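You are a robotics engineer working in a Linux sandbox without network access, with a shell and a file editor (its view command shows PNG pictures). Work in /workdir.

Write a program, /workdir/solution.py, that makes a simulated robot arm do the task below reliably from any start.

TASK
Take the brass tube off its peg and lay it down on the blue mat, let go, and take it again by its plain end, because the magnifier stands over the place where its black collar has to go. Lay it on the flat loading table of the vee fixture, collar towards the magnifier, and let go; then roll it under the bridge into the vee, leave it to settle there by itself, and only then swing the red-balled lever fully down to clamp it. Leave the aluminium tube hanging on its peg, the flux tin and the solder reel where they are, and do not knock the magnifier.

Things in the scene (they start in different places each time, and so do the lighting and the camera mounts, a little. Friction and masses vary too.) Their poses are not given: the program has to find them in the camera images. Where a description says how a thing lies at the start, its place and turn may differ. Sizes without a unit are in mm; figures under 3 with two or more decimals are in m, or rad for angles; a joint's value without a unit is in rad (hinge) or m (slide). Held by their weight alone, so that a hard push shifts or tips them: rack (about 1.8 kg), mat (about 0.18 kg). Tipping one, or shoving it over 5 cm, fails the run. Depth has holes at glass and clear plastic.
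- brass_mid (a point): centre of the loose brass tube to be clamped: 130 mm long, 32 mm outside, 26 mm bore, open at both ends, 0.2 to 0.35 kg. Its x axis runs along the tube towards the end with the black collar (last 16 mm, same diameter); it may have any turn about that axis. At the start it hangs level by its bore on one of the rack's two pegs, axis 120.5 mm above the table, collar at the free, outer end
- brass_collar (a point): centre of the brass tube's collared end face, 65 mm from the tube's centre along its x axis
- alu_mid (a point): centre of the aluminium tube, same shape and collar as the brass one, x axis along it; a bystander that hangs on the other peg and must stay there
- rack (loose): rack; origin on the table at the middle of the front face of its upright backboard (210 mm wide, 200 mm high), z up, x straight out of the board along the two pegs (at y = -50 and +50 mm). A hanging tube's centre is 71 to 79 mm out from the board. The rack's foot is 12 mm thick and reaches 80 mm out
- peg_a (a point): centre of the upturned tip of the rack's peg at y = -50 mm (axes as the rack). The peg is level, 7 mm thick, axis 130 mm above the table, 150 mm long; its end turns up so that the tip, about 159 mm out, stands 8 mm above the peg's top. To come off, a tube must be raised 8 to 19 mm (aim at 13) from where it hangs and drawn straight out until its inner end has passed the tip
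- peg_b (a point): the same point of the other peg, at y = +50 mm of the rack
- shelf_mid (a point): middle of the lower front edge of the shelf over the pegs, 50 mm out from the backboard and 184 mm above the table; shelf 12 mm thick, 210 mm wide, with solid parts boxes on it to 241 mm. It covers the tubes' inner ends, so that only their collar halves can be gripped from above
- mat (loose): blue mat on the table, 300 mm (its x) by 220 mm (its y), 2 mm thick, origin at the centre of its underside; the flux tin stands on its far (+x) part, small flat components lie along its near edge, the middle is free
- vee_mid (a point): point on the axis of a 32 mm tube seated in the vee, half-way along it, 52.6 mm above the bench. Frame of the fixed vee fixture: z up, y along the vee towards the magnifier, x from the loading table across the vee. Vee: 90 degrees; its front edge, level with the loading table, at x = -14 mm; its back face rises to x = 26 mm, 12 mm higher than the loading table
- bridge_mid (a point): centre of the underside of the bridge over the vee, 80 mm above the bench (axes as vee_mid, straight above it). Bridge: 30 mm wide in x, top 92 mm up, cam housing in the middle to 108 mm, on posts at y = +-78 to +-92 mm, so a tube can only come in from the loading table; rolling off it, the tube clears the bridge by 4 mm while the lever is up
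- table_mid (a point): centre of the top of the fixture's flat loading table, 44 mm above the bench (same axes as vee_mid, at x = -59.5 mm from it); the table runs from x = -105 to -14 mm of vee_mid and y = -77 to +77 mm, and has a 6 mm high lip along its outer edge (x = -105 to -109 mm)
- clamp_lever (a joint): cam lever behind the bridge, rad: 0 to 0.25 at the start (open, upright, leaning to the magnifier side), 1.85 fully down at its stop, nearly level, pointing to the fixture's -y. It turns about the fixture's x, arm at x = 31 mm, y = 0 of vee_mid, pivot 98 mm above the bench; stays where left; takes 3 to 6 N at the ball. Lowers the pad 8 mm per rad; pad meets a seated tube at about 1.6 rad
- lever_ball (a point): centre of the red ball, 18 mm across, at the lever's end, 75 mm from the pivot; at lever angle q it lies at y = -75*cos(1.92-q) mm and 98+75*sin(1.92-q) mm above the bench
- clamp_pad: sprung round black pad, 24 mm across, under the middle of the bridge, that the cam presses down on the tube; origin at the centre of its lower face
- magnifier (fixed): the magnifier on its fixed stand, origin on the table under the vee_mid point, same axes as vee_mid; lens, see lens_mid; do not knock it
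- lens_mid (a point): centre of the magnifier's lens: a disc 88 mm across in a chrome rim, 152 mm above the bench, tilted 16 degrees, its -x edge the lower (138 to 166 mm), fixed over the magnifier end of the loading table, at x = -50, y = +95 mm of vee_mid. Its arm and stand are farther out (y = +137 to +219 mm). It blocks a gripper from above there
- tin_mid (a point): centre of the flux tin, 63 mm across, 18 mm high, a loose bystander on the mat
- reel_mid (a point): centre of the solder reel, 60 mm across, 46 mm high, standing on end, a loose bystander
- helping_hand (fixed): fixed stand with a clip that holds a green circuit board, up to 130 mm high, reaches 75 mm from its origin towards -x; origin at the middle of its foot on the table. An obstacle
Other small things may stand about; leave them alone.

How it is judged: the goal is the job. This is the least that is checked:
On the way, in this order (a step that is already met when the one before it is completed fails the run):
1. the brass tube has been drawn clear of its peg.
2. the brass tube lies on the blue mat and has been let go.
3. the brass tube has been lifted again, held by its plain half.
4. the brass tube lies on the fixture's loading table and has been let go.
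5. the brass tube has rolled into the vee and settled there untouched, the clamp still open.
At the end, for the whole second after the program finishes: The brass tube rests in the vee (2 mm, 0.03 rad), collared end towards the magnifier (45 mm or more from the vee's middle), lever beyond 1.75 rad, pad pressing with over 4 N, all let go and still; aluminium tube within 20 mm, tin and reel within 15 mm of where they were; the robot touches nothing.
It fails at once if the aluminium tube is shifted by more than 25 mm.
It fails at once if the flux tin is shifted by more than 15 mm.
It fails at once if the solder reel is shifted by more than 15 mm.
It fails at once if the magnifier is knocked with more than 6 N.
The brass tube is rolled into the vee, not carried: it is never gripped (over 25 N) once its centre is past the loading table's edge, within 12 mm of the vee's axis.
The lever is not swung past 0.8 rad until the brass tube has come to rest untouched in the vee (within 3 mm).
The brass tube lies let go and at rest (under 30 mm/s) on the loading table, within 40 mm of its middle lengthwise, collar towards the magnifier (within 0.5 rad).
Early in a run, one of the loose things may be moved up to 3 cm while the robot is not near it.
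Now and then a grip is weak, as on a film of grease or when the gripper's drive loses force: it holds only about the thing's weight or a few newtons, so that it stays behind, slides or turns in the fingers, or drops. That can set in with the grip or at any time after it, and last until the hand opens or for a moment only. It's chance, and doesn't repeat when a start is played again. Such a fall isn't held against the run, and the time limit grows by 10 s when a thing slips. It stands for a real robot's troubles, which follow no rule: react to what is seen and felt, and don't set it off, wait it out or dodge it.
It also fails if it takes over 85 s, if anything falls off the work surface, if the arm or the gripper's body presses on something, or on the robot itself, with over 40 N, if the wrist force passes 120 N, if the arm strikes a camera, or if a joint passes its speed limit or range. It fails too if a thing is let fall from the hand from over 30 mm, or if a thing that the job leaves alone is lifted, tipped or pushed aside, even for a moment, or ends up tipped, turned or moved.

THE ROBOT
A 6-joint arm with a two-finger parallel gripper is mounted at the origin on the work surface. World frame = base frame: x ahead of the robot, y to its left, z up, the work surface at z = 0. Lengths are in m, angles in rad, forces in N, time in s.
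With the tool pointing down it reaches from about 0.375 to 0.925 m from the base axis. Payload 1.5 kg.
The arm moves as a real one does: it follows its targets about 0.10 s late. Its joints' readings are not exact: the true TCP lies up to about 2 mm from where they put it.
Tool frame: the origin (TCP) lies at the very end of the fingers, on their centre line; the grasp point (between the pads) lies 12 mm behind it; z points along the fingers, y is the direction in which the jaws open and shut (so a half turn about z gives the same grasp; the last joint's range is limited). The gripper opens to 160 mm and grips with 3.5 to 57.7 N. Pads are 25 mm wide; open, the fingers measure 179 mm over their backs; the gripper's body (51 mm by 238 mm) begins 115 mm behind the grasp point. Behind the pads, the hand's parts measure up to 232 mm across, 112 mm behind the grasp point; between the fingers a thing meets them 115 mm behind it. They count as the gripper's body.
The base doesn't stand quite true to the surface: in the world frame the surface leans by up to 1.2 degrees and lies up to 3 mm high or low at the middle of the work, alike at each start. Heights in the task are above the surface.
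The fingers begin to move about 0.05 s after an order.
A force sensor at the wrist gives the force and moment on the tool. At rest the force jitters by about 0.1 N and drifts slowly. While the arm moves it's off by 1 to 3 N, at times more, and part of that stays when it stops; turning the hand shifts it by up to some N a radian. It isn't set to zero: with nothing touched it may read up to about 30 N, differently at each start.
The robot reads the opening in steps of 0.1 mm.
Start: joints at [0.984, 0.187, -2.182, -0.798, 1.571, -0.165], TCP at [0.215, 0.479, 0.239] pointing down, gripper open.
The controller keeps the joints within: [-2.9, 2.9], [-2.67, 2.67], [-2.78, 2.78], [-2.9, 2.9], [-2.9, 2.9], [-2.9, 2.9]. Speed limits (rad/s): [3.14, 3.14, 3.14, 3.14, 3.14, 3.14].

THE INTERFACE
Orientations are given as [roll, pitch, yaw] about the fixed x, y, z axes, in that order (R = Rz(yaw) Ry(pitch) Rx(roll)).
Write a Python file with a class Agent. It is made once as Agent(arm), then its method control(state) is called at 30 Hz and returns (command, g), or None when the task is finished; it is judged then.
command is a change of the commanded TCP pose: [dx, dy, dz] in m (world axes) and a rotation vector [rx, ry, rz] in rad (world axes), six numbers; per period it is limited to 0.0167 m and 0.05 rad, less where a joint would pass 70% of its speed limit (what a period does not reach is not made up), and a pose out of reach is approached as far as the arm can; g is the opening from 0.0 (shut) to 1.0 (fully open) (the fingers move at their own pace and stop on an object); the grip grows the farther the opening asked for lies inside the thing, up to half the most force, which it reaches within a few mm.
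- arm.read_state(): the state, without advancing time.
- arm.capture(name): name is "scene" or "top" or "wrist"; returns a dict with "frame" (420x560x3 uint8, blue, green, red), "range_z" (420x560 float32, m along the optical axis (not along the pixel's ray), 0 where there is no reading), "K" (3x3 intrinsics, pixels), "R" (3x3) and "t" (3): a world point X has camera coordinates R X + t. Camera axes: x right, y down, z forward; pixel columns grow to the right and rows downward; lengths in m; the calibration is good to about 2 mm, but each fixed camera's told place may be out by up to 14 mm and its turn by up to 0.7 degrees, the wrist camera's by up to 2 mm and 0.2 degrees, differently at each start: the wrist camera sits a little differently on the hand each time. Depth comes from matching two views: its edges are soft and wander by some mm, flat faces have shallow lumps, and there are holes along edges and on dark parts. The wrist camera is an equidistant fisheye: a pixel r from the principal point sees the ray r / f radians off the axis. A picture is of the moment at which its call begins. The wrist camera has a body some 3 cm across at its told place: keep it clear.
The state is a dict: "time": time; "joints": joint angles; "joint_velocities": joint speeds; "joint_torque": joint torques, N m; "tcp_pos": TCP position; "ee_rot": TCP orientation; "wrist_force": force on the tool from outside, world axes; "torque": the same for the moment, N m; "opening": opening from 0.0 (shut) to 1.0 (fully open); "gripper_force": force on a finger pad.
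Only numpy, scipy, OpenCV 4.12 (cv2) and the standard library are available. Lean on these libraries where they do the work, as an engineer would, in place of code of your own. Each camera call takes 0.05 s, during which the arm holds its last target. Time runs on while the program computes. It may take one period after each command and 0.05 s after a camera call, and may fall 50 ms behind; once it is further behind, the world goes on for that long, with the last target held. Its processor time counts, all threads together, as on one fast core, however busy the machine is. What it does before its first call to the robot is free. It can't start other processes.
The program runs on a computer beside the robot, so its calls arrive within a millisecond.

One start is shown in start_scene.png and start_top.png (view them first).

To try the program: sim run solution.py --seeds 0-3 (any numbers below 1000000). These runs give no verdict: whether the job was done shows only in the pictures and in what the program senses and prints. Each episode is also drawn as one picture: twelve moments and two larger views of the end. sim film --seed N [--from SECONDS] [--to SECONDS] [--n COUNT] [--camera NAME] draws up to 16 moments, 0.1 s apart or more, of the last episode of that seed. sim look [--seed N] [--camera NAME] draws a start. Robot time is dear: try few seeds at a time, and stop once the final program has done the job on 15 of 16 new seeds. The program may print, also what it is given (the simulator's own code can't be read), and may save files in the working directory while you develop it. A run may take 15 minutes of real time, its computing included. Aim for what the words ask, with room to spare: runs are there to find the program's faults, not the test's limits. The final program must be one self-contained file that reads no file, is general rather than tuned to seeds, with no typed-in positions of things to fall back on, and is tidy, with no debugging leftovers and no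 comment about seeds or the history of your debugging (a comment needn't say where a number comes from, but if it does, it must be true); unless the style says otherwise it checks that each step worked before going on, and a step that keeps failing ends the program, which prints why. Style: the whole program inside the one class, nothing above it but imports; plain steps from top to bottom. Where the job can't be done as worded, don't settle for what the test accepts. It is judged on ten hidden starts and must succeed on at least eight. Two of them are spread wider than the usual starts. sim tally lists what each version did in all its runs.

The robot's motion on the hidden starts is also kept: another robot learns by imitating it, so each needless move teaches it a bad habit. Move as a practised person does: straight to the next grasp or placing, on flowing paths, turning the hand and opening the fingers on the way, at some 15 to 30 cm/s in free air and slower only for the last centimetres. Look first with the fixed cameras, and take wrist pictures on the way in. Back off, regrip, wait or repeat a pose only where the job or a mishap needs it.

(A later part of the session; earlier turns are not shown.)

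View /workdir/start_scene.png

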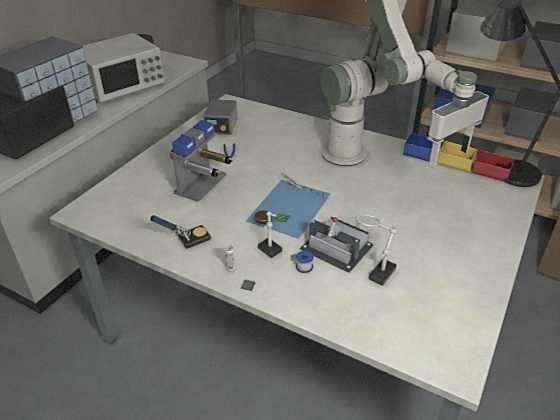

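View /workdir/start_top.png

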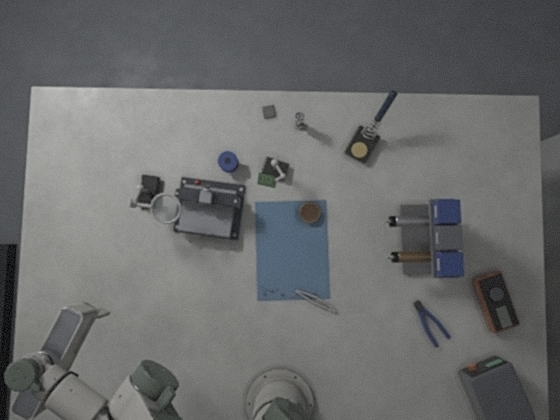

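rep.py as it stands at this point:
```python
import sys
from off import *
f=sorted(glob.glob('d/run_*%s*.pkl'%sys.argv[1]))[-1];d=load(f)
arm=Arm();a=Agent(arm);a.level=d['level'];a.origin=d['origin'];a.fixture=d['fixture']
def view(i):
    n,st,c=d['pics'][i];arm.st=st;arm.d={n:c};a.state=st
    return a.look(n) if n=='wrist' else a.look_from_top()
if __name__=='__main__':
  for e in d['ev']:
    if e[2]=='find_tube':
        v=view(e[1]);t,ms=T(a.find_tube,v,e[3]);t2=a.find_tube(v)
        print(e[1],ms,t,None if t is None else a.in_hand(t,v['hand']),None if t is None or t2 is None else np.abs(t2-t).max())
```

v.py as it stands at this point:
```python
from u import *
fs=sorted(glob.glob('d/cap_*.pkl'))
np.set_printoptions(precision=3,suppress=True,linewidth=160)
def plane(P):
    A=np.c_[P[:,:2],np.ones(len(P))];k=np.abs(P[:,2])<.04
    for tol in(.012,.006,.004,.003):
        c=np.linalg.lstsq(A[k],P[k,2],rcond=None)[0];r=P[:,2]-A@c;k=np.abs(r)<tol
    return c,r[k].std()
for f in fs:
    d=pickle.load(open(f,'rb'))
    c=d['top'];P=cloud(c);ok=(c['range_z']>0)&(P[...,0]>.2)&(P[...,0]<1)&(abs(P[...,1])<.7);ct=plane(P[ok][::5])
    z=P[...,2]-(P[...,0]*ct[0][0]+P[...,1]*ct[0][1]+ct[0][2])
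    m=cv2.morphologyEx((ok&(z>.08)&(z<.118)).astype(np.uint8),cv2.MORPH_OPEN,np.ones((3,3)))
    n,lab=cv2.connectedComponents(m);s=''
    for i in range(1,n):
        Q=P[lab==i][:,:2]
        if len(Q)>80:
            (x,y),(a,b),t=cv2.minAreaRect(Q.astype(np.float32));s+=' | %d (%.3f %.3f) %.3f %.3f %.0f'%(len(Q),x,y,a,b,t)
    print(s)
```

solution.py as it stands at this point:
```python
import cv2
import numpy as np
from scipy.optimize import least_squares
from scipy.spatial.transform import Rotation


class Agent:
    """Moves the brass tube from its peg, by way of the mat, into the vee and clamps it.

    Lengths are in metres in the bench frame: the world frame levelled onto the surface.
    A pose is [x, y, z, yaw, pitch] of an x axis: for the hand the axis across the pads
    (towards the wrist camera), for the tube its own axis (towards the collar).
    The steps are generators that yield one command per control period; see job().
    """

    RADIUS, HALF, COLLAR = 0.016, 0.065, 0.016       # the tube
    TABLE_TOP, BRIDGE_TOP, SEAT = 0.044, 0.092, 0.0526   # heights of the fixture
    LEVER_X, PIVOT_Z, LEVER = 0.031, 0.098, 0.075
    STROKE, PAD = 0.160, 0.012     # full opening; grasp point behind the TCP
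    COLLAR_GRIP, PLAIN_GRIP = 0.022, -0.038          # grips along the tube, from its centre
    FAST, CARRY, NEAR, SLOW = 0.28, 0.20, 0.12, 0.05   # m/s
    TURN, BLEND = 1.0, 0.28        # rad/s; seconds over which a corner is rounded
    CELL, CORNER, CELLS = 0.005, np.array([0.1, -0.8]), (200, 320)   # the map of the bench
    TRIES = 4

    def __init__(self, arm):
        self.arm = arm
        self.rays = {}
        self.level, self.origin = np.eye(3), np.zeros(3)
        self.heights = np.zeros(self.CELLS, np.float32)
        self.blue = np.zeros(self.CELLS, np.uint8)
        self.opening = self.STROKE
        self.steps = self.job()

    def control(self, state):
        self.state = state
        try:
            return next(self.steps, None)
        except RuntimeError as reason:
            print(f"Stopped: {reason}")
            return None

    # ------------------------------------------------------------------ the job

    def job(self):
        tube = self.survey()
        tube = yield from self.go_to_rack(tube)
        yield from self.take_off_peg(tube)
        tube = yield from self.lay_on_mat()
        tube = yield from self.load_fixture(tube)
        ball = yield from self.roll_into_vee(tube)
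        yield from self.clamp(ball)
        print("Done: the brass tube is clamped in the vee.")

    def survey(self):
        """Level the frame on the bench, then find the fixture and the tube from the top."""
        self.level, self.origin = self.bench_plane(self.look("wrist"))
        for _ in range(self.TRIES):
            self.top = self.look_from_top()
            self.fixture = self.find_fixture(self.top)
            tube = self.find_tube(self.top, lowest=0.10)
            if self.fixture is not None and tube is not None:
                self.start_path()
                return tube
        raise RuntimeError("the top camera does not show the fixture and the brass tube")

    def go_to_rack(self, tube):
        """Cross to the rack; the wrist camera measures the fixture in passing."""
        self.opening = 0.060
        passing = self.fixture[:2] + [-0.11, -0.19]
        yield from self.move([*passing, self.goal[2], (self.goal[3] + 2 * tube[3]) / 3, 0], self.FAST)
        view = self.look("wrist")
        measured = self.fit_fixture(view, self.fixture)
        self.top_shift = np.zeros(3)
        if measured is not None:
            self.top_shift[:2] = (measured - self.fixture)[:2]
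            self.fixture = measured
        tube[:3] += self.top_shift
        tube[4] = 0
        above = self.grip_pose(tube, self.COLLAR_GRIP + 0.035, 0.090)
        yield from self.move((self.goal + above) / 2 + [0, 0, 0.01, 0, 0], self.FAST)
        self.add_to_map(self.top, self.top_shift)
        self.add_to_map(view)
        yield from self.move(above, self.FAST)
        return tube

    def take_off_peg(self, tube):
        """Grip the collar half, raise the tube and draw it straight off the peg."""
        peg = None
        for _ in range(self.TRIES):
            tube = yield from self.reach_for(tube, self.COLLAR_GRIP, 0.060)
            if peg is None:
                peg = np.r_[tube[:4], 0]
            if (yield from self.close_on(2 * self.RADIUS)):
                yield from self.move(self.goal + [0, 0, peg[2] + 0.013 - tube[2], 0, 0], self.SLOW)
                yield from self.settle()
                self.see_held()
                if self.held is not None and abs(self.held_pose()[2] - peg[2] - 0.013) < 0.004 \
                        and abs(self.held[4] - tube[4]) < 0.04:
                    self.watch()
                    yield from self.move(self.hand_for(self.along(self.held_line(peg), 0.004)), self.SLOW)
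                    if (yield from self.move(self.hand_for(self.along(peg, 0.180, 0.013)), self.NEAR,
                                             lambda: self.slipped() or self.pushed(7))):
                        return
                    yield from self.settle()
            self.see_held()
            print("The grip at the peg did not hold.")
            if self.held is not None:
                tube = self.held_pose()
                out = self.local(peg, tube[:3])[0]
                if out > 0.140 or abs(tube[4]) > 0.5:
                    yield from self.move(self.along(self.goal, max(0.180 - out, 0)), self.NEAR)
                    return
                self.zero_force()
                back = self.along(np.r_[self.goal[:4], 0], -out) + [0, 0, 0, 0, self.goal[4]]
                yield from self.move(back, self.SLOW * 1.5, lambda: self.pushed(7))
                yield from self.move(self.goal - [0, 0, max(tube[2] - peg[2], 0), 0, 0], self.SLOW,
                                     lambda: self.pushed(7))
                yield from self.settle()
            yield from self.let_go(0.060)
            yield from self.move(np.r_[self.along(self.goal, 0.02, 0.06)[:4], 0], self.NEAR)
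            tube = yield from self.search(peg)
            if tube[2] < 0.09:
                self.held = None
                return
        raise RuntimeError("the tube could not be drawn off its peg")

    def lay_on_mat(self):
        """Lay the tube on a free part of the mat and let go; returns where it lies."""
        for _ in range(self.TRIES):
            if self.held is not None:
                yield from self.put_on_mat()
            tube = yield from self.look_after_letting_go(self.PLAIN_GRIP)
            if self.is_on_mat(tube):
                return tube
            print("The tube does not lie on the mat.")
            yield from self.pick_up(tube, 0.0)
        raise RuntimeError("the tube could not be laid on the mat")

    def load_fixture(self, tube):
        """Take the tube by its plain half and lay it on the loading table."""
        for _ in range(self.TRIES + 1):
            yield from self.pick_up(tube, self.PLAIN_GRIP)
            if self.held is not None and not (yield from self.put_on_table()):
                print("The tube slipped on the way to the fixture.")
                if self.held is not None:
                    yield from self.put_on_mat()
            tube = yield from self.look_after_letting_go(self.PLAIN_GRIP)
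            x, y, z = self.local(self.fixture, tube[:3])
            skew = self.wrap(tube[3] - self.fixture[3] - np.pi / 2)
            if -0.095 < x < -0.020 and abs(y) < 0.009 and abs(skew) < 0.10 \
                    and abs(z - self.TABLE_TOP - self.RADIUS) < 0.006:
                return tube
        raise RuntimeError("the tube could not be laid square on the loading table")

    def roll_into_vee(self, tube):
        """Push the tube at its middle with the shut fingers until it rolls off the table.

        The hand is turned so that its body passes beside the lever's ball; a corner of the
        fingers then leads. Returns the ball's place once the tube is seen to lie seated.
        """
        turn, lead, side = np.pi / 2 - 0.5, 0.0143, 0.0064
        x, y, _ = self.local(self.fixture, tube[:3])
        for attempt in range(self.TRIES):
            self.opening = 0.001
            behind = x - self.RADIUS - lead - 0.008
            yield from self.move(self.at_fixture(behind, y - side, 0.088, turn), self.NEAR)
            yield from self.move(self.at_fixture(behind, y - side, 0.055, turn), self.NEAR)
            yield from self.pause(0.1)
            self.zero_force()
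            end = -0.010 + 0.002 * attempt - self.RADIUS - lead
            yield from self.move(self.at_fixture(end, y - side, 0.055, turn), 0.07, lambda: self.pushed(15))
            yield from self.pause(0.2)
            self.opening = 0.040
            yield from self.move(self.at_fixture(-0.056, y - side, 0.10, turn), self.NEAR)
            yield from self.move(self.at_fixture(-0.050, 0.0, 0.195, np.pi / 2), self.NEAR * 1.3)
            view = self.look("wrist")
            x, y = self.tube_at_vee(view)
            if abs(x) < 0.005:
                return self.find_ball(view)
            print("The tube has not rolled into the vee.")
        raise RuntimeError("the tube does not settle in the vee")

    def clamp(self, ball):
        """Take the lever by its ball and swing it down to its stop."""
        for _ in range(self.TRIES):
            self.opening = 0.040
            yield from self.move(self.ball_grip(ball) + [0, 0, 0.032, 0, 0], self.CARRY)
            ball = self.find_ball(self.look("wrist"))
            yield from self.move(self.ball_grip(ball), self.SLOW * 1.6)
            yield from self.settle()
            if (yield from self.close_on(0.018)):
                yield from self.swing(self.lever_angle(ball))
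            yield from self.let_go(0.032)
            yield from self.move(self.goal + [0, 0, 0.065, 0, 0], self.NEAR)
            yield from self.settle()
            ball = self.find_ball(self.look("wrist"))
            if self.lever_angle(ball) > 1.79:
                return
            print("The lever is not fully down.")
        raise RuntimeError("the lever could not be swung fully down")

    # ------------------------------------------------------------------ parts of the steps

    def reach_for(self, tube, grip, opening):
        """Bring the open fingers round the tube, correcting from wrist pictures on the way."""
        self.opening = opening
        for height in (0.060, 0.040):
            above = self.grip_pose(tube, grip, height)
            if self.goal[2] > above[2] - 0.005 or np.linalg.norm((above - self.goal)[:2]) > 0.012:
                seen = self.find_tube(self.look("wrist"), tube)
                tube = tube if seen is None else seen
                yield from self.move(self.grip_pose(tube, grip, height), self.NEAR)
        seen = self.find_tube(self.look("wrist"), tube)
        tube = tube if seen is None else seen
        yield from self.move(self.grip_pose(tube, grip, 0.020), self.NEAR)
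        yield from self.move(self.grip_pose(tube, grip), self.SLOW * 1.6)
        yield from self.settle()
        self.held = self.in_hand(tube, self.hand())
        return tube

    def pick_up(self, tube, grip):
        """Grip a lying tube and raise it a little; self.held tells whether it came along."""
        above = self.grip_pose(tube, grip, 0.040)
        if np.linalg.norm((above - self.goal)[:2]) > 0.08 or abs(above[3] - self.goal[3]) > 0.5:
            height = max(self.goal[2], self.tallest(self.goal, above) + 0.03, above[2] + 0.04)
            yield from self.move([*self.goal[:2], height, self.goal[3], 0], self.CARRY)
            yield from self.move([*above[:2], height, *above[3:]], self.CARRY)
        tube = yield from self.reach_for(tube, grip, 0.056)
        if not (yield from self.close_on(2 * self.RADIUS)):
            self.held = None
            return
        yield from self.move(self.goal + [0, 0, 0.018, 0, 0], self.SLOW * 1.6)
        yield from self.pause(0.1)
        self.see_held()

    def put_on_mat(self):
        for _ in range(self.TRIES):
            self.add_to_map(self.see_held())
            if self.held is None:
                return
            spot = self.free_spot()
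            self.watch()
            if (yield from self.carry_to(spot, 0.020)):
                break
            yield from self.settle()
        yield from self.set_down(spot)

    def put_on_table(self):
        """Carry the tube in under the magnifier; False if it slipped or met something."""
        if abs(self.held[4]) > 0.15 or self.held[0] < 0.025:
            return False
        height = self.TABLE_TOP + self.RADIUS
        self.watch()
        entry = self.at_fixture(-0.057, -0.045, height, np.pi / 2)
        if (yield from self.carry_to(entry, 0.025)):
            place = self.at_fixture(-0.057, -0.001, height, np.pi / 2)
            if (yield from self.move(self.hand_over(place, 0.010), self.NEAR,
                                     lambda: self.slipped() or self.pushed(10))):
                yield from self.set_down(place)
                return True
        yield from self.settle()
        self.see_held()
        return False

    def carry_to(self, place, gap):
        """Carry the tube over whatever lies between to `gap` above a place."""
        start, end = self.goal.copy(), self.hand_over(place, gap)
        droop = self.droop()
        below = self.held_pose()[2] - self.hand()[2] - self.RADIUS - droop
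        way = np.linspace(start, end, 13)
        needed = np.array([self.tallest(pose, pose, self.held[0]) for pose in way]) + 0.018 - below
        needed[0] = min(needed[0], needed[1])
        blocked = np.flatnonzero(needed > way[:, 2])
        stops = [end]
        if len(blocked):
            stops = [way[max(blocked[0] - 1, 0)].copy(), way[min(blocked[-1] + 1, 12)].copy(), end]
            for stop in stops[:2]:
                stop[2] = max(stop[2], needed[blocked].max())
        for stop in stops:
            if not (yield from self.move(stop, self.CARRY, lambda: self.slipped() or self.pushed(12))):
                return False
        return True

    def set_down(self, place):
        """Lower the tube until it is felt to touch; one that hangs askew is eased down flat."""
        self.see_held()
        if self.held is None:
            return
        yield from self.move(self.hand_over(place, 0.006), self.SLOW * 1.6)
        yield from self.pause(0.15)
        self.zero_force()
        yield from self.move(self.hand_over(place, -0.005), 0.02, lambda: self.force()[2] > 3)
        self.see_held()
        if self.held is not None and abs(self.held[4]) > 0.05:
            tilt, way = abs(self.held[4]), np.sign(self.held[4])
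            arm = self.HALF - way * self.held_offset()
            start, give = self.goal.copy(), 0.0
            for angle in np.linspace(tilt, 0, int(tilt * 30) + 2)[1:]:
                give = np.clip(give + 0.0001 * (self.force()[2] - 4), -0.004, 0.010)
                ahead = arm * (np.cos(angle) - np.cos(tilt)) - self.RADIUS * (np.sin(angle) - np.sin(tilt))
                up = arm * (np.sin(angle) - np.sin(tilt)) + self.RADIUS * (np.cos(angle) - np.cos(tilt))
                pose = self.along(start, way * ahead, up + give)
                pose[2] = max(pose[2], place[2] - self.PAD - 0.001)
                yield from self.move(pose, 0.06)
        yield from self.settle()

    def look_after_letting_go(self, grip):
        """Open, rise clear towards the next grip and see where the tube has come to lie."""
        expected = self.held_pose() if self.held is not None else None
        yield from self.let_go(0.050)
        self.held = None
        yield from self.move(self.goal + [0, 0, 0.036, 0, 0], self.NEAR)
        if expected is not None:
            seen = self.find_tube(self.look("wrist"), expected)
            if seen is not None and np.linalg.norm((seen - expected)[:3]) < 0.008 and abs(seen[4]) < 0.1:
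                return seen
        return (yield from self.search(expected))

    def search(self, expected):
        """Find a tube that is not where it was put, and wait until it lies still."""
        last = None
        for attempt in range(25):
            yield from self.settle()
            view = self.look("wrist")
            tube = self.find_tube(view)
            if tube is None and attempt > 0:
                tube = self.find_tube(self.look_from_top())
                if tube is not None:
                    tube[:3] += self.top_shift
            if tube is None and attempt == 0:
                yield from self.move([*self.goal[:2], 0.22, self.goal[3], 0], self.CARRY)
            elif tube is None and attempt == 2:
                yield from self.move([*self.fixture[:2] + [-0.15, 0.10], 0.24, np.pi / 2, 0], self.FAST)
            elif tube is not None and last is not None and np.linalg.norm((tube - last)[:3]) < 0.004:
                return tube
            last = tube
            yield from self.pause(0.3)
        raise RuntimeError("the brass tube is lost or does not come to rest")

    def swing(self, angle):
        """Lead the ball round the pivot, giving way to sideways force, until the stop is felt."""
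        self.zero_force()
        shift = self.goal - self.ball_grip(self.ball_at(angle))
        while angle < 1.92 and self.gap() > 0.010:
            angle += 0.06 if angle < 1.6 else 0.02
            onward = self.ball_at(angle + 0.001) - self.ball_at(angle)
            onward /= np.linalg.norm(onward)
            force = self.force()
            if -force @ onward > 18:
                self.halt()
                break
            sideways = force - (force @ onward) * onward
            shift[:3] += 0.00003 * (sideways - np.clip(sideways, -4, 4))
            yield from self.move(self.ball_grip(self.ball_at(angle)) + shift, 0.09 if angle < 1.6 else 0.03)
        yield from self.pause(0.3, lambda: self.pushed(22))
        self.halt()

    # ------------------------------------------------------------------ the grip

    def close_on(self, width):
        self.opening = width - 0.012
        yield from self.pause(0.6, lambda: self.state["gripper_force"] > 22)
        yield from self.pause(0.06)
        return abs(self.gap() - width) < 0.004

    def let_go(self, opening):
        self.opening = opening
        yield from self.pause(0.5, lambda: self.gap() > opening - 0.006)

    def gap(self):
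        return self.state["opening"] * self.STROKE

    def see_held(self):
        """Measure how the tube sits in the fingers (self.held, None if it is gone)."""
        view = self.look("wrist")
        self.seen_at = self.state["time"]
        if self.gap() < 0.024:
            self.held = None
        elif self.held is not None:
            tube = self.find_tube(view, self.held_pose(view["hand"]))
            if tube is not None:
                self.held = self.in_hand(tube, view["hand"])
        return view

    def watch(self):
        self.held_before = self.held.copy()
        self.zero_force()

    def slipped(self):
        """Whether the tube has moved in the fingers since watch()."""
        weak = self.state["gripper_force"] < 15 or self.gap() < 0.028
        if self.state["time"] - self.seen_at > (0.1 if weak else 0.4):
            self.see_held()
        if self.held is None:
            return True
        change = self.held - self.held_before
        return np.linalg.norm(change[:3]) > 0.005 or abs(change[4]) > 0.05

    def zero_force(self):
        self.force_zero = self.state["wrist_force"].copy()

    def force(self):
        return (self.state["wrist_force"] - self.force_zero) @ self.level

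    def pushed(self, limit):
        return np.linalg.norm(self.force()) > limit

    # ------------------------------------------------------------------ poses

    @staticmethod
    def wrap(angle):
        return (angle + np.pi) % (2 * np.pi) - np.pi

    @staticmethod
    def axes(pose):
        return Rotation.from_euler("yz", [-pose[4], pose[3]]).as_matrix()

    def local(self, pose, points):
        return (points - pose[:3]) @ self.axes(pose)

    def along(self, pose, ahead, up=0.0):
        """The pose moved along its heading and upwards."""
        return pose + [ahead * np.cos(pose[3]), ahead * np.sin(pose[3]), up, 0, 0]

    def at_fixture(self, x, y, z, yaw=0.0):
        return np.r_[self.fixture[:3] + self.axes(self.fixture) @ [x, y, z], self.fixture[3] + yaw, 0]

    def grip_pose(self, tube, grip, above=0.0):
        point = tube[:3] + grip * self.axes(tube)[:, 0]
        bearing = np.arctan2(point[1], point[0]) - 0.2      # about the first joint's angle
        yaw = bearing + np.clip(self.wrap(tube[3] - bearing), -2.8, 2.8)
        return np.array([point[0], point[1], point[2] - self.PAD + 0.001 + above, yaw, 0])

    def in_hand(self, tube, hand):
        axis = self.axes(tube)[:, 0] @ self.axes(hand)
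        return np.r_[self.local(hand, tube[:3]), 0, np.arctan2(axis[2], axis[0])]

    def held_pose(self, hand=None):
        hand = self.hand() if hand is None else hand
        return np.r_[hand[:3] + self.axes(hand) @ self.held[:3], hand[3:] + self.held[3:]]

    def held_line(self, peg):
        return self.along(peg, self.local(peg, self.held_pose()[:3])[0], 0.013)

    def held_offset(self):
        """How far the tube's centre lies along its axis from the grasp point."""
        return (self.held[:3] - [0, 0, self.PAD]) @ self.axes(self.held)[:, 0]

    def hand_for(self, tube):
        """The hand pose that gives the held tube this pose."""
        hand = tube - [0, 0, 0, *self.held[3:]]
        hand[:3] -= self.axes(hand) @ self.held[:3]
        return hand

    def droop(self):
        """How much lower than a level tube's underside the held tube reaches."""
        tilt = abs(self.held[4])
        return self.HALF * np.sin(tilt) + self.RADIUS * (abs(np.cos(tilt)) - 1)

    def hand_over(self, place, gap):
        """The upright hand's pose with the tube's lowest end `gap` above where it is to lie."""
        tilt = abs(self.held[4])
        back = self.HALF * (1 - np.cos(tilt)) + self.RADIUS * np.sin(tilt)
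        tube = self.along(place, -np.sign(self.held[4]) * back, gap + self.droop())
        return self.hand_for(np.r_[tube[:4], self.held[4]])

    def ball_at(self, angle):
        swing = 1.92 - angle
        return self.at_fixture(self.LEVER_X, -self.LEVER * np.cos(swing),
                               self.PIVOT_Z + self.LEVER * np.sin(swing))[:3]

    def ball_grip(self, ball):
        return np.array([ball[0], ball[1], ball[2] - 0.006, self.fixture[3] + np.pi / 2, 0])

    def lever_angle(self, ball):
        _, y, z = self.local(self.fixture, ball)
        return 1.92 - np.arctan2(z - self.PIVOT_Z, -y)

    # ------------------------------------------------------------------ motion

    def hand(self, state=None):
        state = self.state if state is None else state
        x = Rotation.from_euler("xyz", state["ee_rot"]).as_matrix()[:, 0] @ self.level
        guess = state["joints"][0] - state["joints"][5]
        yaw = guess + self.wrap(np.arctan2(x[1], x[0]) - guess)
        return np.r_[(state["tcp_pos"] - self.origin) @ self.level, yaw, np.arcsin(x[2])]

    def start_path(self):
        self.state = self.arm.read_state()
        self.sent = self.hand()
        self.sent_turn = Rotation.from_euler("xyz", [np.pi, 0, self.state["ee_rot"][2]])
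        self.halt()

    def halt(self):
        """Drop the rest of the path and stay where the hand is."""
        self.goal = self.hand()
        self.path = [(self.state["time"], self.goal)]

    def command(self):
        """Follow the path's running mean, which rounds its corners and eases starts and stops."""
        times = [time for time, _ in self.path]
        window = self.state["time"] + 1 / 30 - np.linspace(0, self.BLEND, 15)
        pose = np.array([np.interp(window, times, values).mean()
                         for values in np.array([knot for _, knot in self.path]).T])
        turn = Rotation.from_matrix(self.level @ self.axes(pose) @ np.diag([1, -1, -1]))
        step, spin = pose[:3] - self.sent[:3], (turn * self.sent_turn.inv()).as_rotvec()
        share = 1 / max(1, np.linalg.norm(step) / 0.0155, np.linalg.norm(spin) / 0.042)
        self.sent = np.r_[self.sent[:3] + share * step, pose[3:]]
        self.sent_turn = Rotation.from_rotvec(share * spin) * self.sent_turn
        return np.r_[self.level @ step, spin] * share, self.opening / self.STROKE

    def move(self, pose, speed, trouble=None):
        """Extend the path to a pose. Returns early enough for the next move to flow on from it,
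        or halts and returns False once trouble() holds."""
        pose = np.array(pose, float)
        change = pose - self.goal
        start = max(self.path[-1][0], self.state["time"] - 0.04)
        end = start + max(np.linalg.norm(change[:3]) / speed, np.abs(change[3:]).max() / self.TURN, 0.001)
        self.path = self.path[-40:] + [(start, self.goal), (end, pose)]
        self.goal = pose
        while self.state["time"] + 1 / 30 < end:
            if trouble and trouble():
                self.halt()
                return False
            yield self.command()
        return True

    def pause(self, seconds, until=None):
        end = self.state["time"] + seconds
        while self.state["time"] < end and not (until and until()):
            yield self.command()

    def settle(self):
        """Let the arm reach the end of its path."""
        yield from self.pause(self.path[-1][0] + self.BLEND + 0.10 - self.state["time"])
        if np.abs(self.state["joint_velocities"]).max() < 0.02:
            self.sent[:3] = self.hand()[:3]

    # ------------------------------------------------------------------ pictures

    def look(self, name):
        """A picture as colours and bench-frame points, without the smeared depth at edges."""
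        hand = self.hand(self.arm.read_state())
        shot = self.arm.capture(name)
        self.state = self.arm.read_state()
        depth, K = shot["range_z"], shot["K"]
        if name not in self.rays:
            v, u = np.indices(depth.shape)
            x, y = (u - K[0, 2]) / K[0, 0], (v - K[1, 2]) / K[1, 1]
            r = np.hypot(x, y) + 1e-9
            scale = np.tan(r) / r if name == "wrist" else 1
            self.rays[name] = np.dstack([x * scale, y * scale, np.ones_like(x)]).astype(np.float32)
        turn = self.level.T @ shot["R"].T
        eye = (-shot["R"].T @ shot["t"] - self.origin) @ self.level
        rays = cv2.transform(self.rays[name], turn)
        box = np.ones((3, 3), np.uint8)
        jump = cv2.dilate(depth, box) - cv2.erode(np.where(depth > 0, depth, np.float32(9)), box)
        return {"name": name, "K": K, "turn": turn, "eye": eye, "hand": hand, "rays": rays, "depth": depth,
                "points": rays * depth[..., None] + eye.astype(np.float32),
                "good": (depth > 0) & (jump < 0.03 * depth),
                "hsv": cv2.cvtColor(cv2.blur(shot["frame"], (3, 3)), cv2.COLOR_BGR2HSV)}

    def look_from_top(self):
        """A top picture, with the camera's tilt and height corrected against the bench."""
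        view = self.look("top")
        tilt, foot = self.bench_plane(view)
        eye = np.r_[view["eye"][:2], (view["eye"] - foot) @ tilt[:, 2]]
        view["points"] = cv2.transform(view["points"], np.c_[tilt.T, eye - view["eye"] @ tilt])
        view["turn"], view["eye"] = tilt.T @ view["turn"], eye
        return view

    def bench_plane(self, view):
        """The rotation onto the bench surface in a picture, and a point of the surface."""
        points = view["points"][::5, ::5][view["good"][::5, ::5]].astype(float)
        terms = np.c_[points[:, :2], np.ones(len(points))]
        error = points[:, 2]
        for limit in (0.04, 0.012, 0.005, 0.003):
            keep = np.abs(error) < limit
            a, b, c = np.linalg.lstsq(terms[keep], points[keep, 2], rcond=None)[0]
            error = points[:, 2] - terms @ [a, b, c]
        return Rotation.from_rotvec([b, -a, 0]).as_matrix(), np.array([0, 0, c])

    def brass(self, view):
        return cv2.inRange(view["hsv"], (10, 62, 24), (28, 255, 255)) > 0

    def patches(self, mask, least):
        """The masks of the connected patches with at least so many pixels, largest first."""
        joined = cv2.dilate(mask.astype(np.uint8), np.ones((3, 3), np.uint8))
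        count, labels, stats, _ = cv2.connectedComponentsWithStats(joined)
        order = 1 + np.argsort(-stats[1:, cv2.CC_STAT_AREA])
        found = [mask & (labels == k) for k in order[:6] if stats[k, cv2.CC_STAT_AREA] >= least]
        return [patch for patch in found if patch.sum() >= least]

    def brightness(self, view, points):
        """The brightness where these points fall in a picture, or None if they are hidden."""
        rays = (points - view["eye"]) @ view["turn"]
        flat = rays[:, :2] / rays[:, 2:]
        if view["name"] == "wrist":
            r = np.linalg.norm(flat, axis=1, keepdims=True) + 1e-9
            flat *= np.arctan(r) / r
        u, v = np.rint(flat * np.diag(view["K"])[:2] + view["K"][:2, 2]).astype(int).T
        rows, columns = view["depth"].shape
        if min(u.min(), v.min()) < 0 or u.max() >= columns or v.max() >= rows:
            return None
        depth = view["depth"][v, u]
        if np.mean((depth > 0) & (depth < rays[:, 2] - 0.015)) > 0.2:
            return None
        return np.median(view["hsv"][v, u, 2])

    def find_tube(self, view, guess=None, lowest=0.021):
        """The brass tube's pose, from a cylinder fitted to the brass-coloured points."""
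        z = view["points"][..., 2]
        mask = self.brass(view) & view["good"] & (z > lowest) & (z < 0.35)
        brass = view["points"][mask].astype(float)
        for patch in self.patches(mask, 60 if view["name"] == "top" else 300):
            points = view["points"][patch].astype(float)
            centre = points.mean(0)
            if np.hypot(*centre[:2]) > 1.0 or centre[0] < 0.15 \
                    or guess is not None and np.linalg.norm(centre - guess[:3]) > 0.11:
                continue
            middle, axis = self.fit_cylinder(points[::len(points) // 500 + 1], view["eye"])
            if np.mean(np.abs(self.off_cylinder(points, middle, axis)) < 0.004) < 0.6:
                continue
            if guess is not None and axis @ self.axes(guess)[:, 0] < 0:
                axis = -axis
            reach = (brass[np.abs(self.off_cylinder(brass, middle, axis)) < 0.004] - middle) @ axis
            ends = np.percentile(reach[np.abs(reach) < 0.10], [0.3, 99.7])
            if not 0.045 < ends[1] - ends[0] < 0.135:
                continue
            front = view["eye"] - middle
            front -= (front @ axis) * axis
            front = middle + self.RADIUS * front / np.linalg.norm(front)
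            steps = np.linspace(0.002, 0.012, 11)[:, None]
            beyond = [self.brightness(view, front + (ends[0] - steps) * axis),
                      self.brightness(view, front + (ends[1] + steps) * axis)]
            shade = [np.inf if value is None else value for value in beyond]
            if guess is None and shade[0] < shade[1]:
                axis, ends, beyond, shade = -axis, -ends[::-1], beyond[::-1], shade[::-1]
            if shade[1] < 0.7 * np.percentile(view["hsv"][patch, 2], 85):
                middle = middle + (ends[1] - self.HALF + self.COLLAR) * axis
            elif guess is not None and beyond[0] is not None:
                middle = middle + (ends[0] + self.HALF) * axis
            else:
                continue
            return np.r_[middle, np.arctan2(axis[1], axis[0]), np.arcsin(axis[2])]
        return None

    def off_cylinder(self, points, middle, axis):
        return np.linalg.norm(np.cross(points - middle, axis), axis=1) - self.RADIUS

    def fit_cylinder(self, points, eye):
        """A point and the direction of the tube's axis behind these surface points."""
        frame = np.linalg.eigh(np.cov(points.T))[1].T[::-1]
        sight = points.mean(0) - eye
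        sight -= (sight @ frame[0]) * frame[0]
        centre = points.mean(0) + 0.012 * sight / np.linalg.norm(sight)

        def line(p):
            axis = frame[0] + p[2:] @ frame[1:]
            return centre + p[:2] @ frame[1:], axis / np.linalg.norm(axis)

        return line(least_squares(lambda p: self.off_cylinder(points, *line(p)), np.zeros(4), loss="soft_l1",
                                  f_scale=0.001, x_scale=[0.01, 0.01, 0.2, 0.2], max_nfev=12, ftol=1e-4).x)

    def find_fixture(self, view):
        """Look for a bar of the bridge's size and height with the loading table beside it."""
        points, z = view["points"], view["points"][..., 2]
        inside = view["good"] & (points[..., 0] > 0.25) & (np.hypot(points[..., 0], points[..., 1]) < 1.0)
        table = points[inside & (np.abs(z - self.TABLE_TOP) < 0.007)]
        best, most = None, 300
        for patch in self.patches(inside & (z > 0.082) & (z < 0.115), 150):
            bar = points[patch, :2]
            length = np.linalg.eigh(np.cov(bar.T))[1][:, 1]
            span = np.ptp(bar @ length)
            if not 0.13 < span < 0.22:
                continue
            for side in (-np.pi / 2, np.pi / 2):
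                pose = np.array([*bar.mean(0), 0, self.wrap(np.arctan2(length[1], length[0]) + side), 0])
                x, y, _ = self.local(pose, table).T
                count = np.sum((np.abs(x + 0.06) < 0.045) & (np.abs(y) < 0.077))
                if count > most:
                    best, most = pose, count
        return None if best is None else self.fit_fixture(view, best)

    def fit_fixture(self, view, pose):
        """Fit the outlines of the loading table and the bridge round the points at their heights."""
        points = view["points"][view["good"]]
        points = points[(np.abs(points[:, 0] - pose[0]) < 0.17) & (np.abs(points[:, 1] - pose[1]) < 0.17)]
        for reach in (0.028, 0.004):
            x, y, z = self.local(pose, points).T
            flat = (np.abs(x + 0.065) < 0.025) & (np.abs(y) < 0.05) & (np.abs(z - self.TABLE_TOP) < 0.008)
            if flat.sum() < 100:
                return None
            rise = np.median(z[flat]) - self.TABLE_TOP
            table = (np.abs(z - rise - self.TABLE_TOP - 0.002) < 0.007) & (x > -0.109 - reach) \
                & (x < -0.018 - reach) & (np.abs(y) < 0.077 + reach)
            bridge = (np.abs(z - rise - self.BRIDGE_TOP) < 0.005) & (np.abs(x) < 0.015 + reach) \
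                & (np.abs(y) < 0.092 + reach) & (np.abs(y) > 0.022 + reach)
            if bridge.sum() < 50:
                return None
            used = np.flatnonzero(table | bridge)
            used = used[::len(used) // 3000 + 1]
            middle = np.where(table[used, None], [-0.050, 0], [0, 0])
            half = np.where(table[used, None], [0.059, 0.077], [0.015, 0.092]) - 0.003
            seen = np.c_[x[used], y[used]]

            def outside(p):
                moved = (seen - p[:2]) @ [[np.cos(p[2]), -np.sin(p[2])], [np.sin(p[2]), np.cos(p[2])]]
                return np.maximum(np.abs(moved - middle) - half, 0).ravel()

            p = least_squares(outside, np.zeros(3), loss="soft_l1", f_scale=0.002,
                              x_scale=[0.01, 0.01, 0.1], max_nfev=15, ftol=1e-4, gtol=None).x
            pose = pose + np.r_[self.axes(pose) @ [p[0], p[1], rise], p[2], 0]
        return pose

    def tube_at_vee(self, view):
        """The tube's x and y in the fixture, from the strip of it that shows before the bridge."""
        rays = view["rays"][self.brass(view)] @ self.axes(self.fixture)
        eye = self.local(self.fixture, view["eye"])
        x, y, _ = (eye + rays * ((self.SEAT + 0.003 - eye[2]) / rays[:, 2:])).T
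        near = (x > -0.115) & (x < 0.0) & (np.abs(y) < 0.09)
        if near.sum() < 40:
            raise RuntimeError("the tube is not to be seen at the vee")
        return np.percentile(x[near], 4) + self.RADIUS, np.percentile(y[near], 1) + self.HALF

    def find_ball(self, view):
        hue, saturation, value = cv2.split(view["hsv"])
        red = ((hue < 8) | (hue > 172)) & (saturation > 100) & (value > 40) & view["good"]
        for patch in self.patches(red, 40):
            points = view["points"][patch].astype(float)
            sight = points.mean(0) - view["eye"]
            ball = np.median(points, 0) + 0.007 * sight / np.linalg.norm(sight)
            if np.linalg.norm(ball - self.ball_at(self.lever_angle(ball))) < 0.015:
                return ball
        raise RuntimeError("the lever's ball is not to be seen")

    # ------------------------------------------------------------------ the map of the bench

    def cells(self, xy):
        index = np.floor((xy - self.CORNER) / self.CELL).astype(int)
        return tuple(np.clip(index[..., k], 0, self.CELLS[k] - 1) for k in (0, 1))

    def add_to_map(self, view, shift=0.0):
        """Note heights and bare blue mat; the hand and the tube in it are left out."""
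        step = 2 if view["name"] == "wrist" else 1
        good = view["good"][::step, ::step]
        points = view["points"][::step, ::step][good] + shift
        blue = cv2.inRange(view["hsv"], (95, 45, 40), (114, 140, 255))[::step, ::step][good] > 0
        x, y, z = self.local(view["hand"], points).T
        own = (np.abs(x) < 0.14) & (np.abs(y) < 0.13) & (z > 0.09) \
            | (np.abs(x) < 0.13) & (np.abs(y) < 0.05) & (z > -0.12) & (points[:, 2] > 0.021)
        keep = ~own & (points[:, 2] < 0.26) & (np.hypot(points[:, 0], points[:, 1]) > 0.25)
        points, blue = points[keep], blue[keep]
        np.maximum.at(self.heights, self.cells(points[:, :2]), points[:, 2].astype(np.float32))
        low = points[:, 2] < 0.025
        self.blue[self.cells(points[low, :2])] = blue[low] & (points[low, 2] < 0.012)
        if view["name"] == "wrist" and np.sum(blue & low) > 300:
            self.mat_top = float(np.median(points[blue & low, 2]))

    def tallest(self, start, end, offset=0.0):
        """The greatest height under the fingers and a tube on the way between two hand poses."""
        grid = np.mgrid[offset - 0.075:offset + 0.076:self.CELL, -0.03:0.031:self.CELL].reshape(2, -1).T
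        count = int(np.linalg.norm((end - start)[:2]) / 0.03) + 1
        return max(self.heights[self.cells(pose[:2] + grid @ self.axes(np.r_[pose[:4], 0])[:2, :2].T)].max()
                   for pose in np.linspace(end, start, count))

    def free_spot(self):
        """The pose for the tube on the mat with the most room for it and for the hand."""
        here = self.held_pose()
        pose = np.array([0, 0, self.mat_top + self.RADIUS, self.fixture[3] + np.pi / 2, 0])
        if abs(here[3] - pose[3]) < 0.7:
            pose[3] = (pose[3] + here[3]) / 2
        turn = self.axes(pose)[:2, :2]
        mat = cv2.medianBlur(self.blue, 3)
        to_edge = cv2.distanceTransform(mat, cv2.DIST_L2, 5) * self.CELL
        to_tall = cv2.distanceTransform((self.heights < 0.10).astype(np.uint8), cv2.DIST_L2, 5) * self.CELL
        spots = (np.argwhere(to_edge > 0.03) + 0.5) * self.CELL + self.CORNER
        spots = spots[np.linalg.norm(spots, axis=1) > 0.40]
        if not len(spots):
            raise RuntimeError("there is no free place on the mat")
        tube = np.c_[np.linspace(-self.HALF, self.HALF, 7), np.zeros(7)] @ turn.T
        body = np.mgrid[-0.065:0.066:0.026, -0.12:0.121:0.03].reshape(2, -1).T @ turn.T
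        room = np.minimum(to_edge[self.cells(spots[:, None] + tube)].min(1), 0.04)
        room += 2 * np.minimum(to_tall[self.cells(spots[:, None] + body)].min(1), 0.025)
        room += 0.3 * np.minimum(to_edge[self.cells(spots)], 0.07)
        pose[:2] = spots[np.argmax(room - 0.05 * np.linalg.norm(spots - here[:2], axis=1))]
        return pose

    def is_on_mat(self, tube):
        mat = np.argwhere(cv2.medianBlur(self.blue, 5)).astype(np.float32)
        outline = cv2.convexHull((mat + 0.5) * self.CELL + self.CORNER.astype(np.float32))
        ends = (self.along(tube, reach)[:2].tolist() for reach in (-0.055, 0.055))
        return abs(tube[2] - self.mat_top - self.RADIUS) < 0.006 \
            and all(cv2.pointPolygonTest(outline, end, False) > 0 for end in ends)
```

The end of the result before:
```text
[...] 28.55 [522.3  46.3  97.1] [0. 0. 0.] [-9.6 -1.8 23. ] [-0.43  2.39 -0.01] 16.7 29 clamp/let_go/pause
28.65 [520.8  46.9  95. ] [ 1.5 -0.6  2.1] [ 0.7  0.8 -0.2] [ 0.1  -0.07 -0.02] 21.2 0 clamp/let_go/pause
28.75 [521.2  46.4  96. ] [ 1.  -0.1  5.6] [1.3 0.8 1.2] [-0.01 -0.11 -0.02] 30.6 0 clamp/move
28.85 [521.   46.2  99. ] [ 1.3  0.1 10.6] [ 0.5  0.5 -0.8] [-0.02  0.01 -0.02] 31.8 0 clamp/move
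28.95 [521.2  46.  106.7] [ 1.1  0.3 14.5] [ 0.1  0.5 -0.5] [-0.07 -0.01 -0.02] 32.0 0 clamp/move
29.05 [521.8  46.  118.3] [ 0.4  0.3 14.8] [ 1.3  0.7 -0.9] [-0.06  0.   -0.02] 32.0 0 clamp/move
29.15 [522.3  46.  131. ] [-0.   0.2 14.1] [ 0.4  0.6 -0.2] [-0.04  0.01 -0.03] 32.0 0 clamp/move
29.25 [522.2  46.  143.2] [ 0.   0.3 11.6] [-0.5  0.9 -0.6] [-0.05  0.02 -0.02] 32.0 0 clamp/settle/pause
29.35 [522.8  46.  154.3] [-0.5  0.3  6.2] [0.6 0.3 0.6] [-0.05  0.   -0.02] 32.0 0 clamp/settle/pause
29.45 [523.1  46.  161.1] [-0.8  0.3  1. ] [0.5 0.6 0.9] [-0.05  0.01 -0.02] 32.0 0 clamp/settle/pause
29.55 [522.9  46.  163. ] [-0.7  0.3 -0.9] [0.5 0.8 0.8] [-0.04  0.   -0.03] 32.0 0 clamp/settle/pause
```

```bash
cd /workdir; cat > v.py <<'E'
import sys; sys.argv=['','']
from rep import *
ims=[]
for i in (19,21,37,38,39,41):
    v=view(i);im=d['pics'][i][2]['frame'].copy();m=a.brass(v)
    e=m&~(cv2.erode(m.astype(np.uint8),np.ones((3,3)))>0);im[e]=(0,255,0);ims.append(cv2.resize(im[60:350,160:460],None,fx=1.7,fy=1.7))
im=np.vstack([np.hstack(ims[:3]),np.hstack(ims[3:])])
h=hm(d['heights'],d['heights']>-1,0,.2)[::-1,::-1].copy();h2=h.copy();h2[d['blue'][::-1,::-1]>0]=255
mm=cv2.resize(np.hstack([h[40:,40:280],h2[40:,40:280]]),(im.shape[1],510),interpolation=0)
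cv2.imwrite('pics/m.png',np.vstack([im,mm]))
E
python3 v.py
```

View /workdir/pics/m.png

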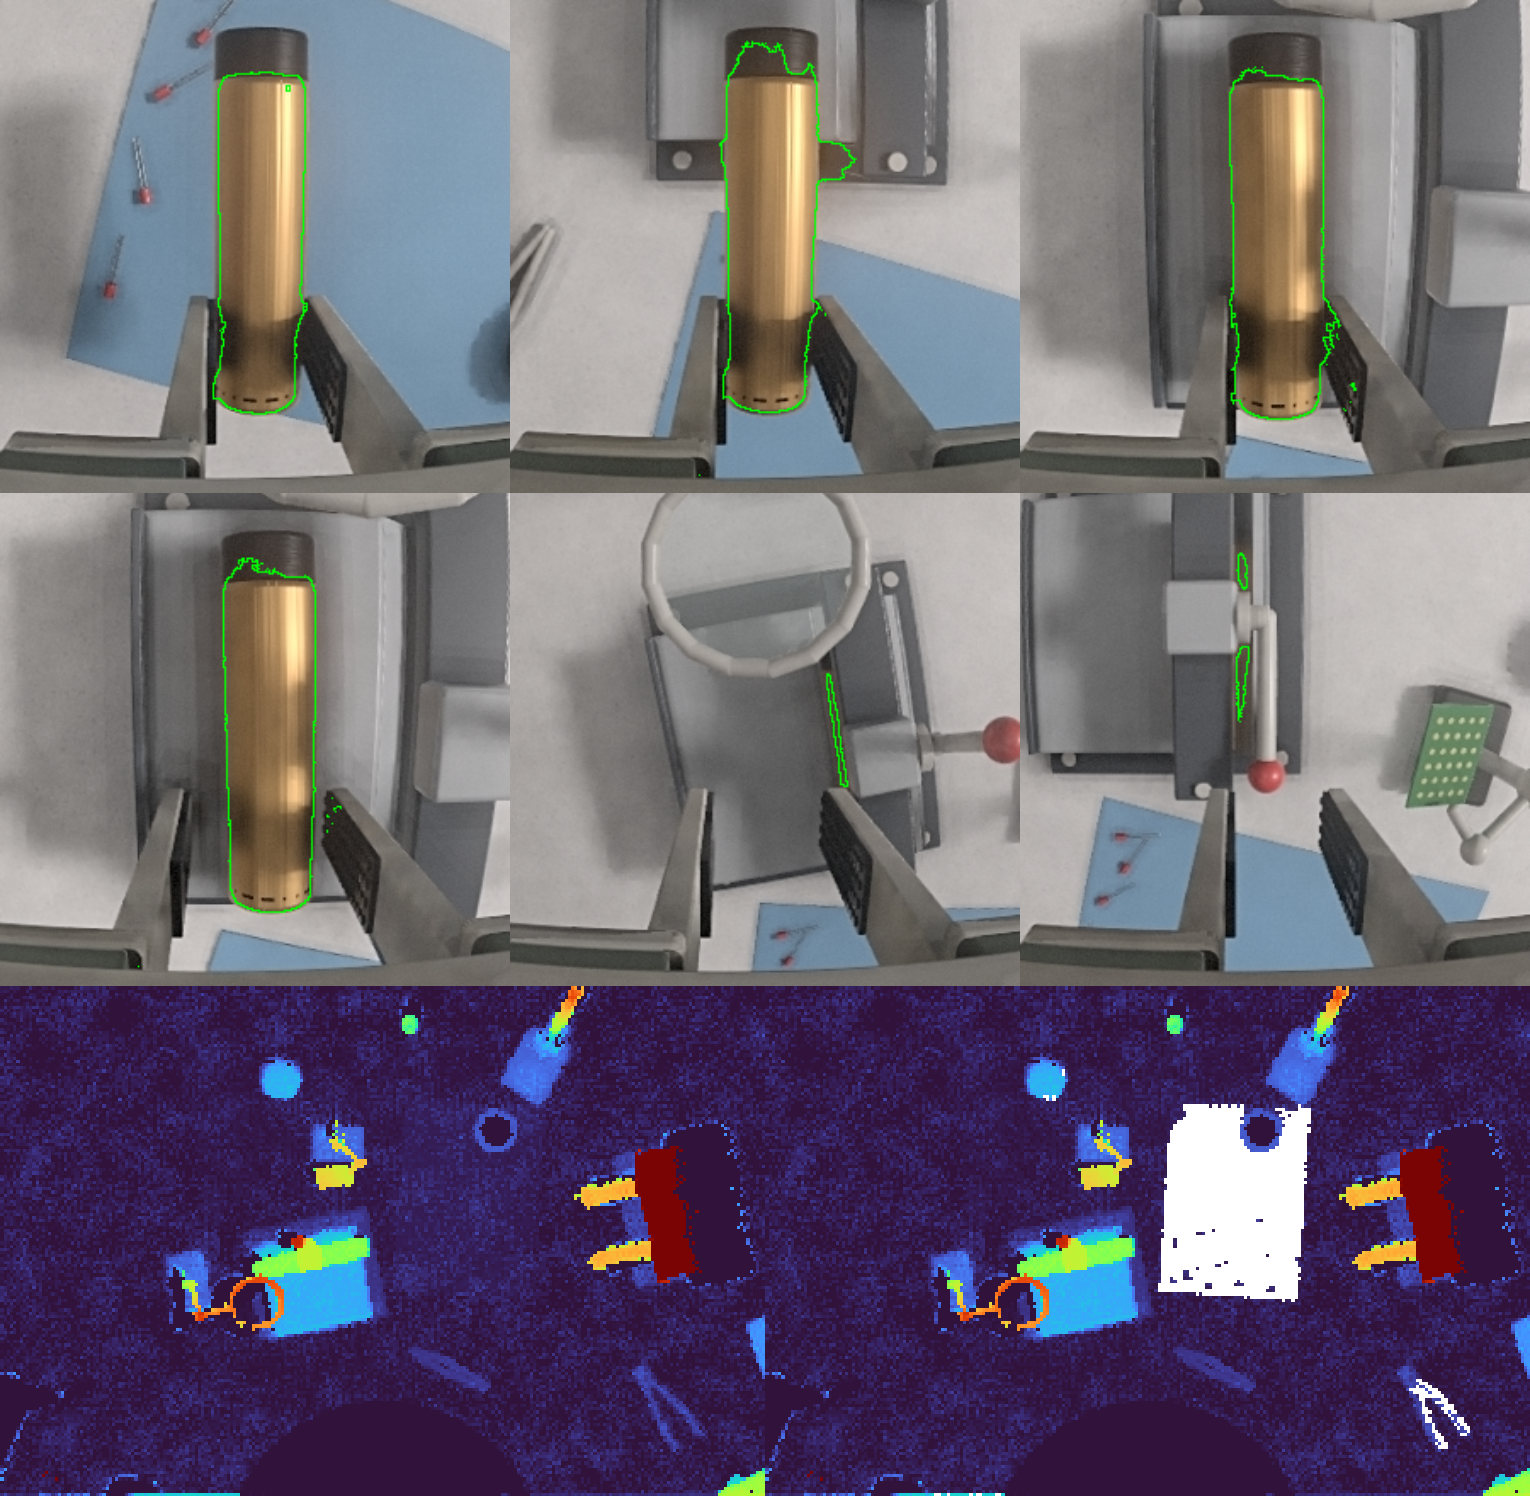

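```bash
cd /workdir; cat > ed.py <<'E'
s=open('solution.py').read()
def rep(a,b,n=1):
    global s
    assert s.count(a)>=1,a
    s=s.replace(a,b)
def method(name,nxt,text):
    global s
    a=s.index('    def %s('%name);b=s.index(nxt,a+10);s=s[:a]+text+s[b:]
E
cat > e1.py <<'E'
exec(open('ed.py').read())
rep('''        brass = view["points"][mask].astype(float)
''','''        colour = view["hsv"][mask].astype(float)
        strength = colour[:, 1] * colour[:, 2]
        brass = view["points"][mask].astype(float)
''')
rep('''            reach = (brass[np.abs(self.off_cylinder(brass, middle, axis)) < 0.004] - middle) @ axis
''','''            # The brass tints the collar beside it, so only strong colour marks the ends.
            strong = brass[strength > 0.45 * np.percentile(strength[patch[mask]], 75)]
            reach = (strong[np.abs(self.off_cylinder(strong, middle, axis)) < 0.004] - middle) @ axis
''')
rep('''            used = used[::len(used) // 3000 + 1]
''','''            squares = np.floor(x[used] / 0.002) * 1000 + np.floor(y[used] / 0.002)
            used = used[np.unique(squares, return_index=True)[1]]    # walls weigh no more than tops
''')
rep('[0.015, 0.092]) - 0.003','[0.015, 0.092]) - 0.0025')
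open('solution.py','w').write(s)
E
python3 e1.py; python3 rep.py '' | cut -c1-110 | sed -n 5,40p; cat > v.py <<'E'
import sys; sys.argv=['','']
from rep import *
for i in (2,21,35,36,37,38,39,40,41):
    v=view(i);p,ms=T(a.fit_fixture,v,d['fixture'])
    if p is None: print(i,None);continue
    a.fixture=p
    try: b=a.find_ball(v);b=(a.local(p,b),np.linalg.norm(a.local(p,b)[1:]-[0,.098]))
    except RuntimeError: b=None
    print(i,ms,a.local(d['fixture'],p[:3])*1000,p[3],b)
E
python3 v.py
```

```text
6 22 [ 0.4826 -0.3972  0.1324  1.7677  0.0089] [-0.0233  0.0011  0.0106  0.      0.0092] 0.0
7 25 [ 0.4801 -0.3777  0.1321  1.7666  0.0013] [-0.0234  0.0011  0.0107  0.      0.0093] 0.0
8 21 [ 0.4709 -0.3253  0.1331  1.7694 -0.004 ] [-0.0237  0.001   0.0108  0.      0.0061] 0.0
9 24 [ 0.4601 -0.2683  0.133   1.7686 -0.0034] [-0.0238  0.0011  0.0107  0.      0.0065] 0.0
10 21 [ 0.4568 -0.2542  0.1331  1.7676 -0.0054] [-0.0238  0.0011  0.0107  0.      0.0072] 0.0
11 21 [ 0.4646 -0.1926  0.1016  1.7703 -0.0024] [-0.0239  0.0012  0.0107  0.      0.0062] 0.0
12 24 [ 0.4771 -0.1653  0.0707  1.7744  0.0047] [-0.0239  0.001   0.0107  0.      0.0084] 0.0
13 23 [ 0.4881 -0.1383  0.018   1.7821  0.0066] [-0.0239  0.0011  0.0107  0.      0.0071] 0.0
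14 20 [ 0.4871 -0.1398  0.0165  1.7821  0.003 ] [-0.0279 -0.0022  0.0111  0.      0.0017] 0.0
15 20 [ 0.4871 -0.1399  0.0165  1.7805  0.0051] [-0.0278 -0.0021  0.0063  0.      0.0045] 0.0
16 21 [ 0.4869 -0.1406  0.0169  1.7849  0.003 ] [ 0.006  -0.0028 -0.0324  0.      0.0025] 0.0
17 22 [ 0.4867 -0.1407  0.017   1.781   0.0023] [ 0.0234 -0.0032 -0.0388  0.      0.0015] 0.0
18 23 [ 0.4827 -0.1379  0.0202  1.7826  0.0021] [ 0.0393  0.0014  0.0089  0.     -0.0022] 0.0
19 25 [ 0.4834 -0.1382  0.0745  1.7845 -0.0003] [ 0.0392  0.0014  0.0089  0.     -0.0028] 0.0
20 24 [ 0.4698 -0.0943  0.1262  1.7815  0.0006] [ 0.0395  0.0015  0.0088  0.     -0.0016] 0.0
21 24 [ 0.4425 -0.0018  0.1263  1.7784  0.001 ] [ 0.0398  0.0015  0.0089  0.     -0.0004] 0.0
22 24 [0.4396 0.0072 0.1265 1.7801 0.0008] [ 0.0398  0.0015  0.0089  0.     -0.0006] 0.0
23 23 [0.4396 0.0073 0.1265 1.7803 0.0005] [ 0.0397  0.0014  0.0089  0.     -0.0012] 0.0
24 17 [ 0.4552 -0.0395  0.127   1.7808  0.    ] [ 0.0398  0.0014  0.0088  0.     -0.0007] 0.0
25 17 [ 0.4821 -0.1221  0.1233  1.7798 -0.004 ] [ 0.0393  0.0016  0.0089  0.     -0.001 ] 0.0
26 29 [ 0.4837 -0.1268  0.1189  1.7797 -0.0049] [ 0.0393  0.0016  0.0089  0.     -0.002 ] 0.0
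27 25 [ 0.4922 -0.1285  0.0839  1.7797 -0.0051] [ 0.0392  0.0015  0.0088  0.     -0.0023] 0.0
28 23 [ 0.5029 -0.1289  0.0174  1.7793 -0.0038] [ 0.0393  0.0015  0.0088  0.     -0.0031] 0.0
29 24 [ 0.5066 -0.1307  0.017   1.7685  0.0013] [ 0.0329 -0.0063  0.0107  0.     -0.0005] 0.0
30 16 [ 0.5059 -0.1308  0.0169  1.768  -0.0008] [ 0.0331 -0.0054  0.0059  0.     -0.0018] 0.0
31 17 [ 0.5015 -0.1303  0.0208  1.7939 -0.0053] [ 0.0371  0.0023  0.0093  0.     -0.0084] 0.0
32 17 [ 0.502  -0.1305  0.0751  1.7932 -0.0063] [ 0.0369  0.0023  0.0094  0.     -0.0086] 0.0
33 22 [ 0.4907 -0.102   0.1417  1.7935 -0.0104] [ 0.0372  0.0024  0.0094  0.     -0.0086] 0.0
34 23 [ 0.4528 -0.0115  0.14    1.7969 -0.0059] [ 0.0375  0.0023  0.0093  0.     -0.0072] 0.0
35 23 [ 0.4274  0.0571  0.1211  1.8052 -0.0111] [ 0.0373  0.0024  0.0093  0.     -0.0087] 0.0
36 22 [ 0.4217  0.0703  0.0801  1.8044 -0.0096] [ 0.0372  0.0023  0.0093  0.     -0.0111] 0.0
37 21 [ 0.4161  0.0999  0.0606  1.8011 -0.0102] [ 0.0375  0.0023  0.0094  0.     -0.0099] 0.0
38 23 [0.418  0.0999 0.0586 1.8039 0.0012] [ 0.0364 -0.0023  0.0075  0.      0.0006] 0.0
2 32 [0.3296 0.2669 0.    ] 0.20636209581382942 (array([0.0346, 0.0172, 0.1737]), np.float64(0.07767641006255804))
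21 34 [ 1.546  -2.4887 -0.7122] 0.2050925393691718 None
35 34 [ 1.8813 -0.3072 -0.918 ] 0.20378523567023715 (array([0.035 , 0.0153, 0.1739]), np.float64(0.0774221143964897))
36 122 [ 1.6961 -0.1755 -1.2591] 0.20277984319715145 (array([0.0307, 0.0176, 0.1717]), np.float64(0.07576115959586331))
37 110 [ 2.0982  1.065  -1.3961] 0.20977480680787736 None
38 112 [ 1.8857  0.5157 -1.4106] 0.2068306933687138 None
39 111 [ 2.4694 -0.182  -0.4896] 0.20763520793390486 (array([0.032 , 0.0154, 0.1729]), np.float64(0.07642092007529196))
40 97 [ 2.0845 -1.4056 -0.0365] 0.20309588270737525 (array([0.0317, 0.0165, 0.1723]), np.float64(0.07614361842590296))
41 66 [ 2.3932 -1.1289 -0.0298] 0.20117337246192898 (array([ 0.0313, -0.075 ,  0.104 ]), np.float64(0.07527565161579691))
```

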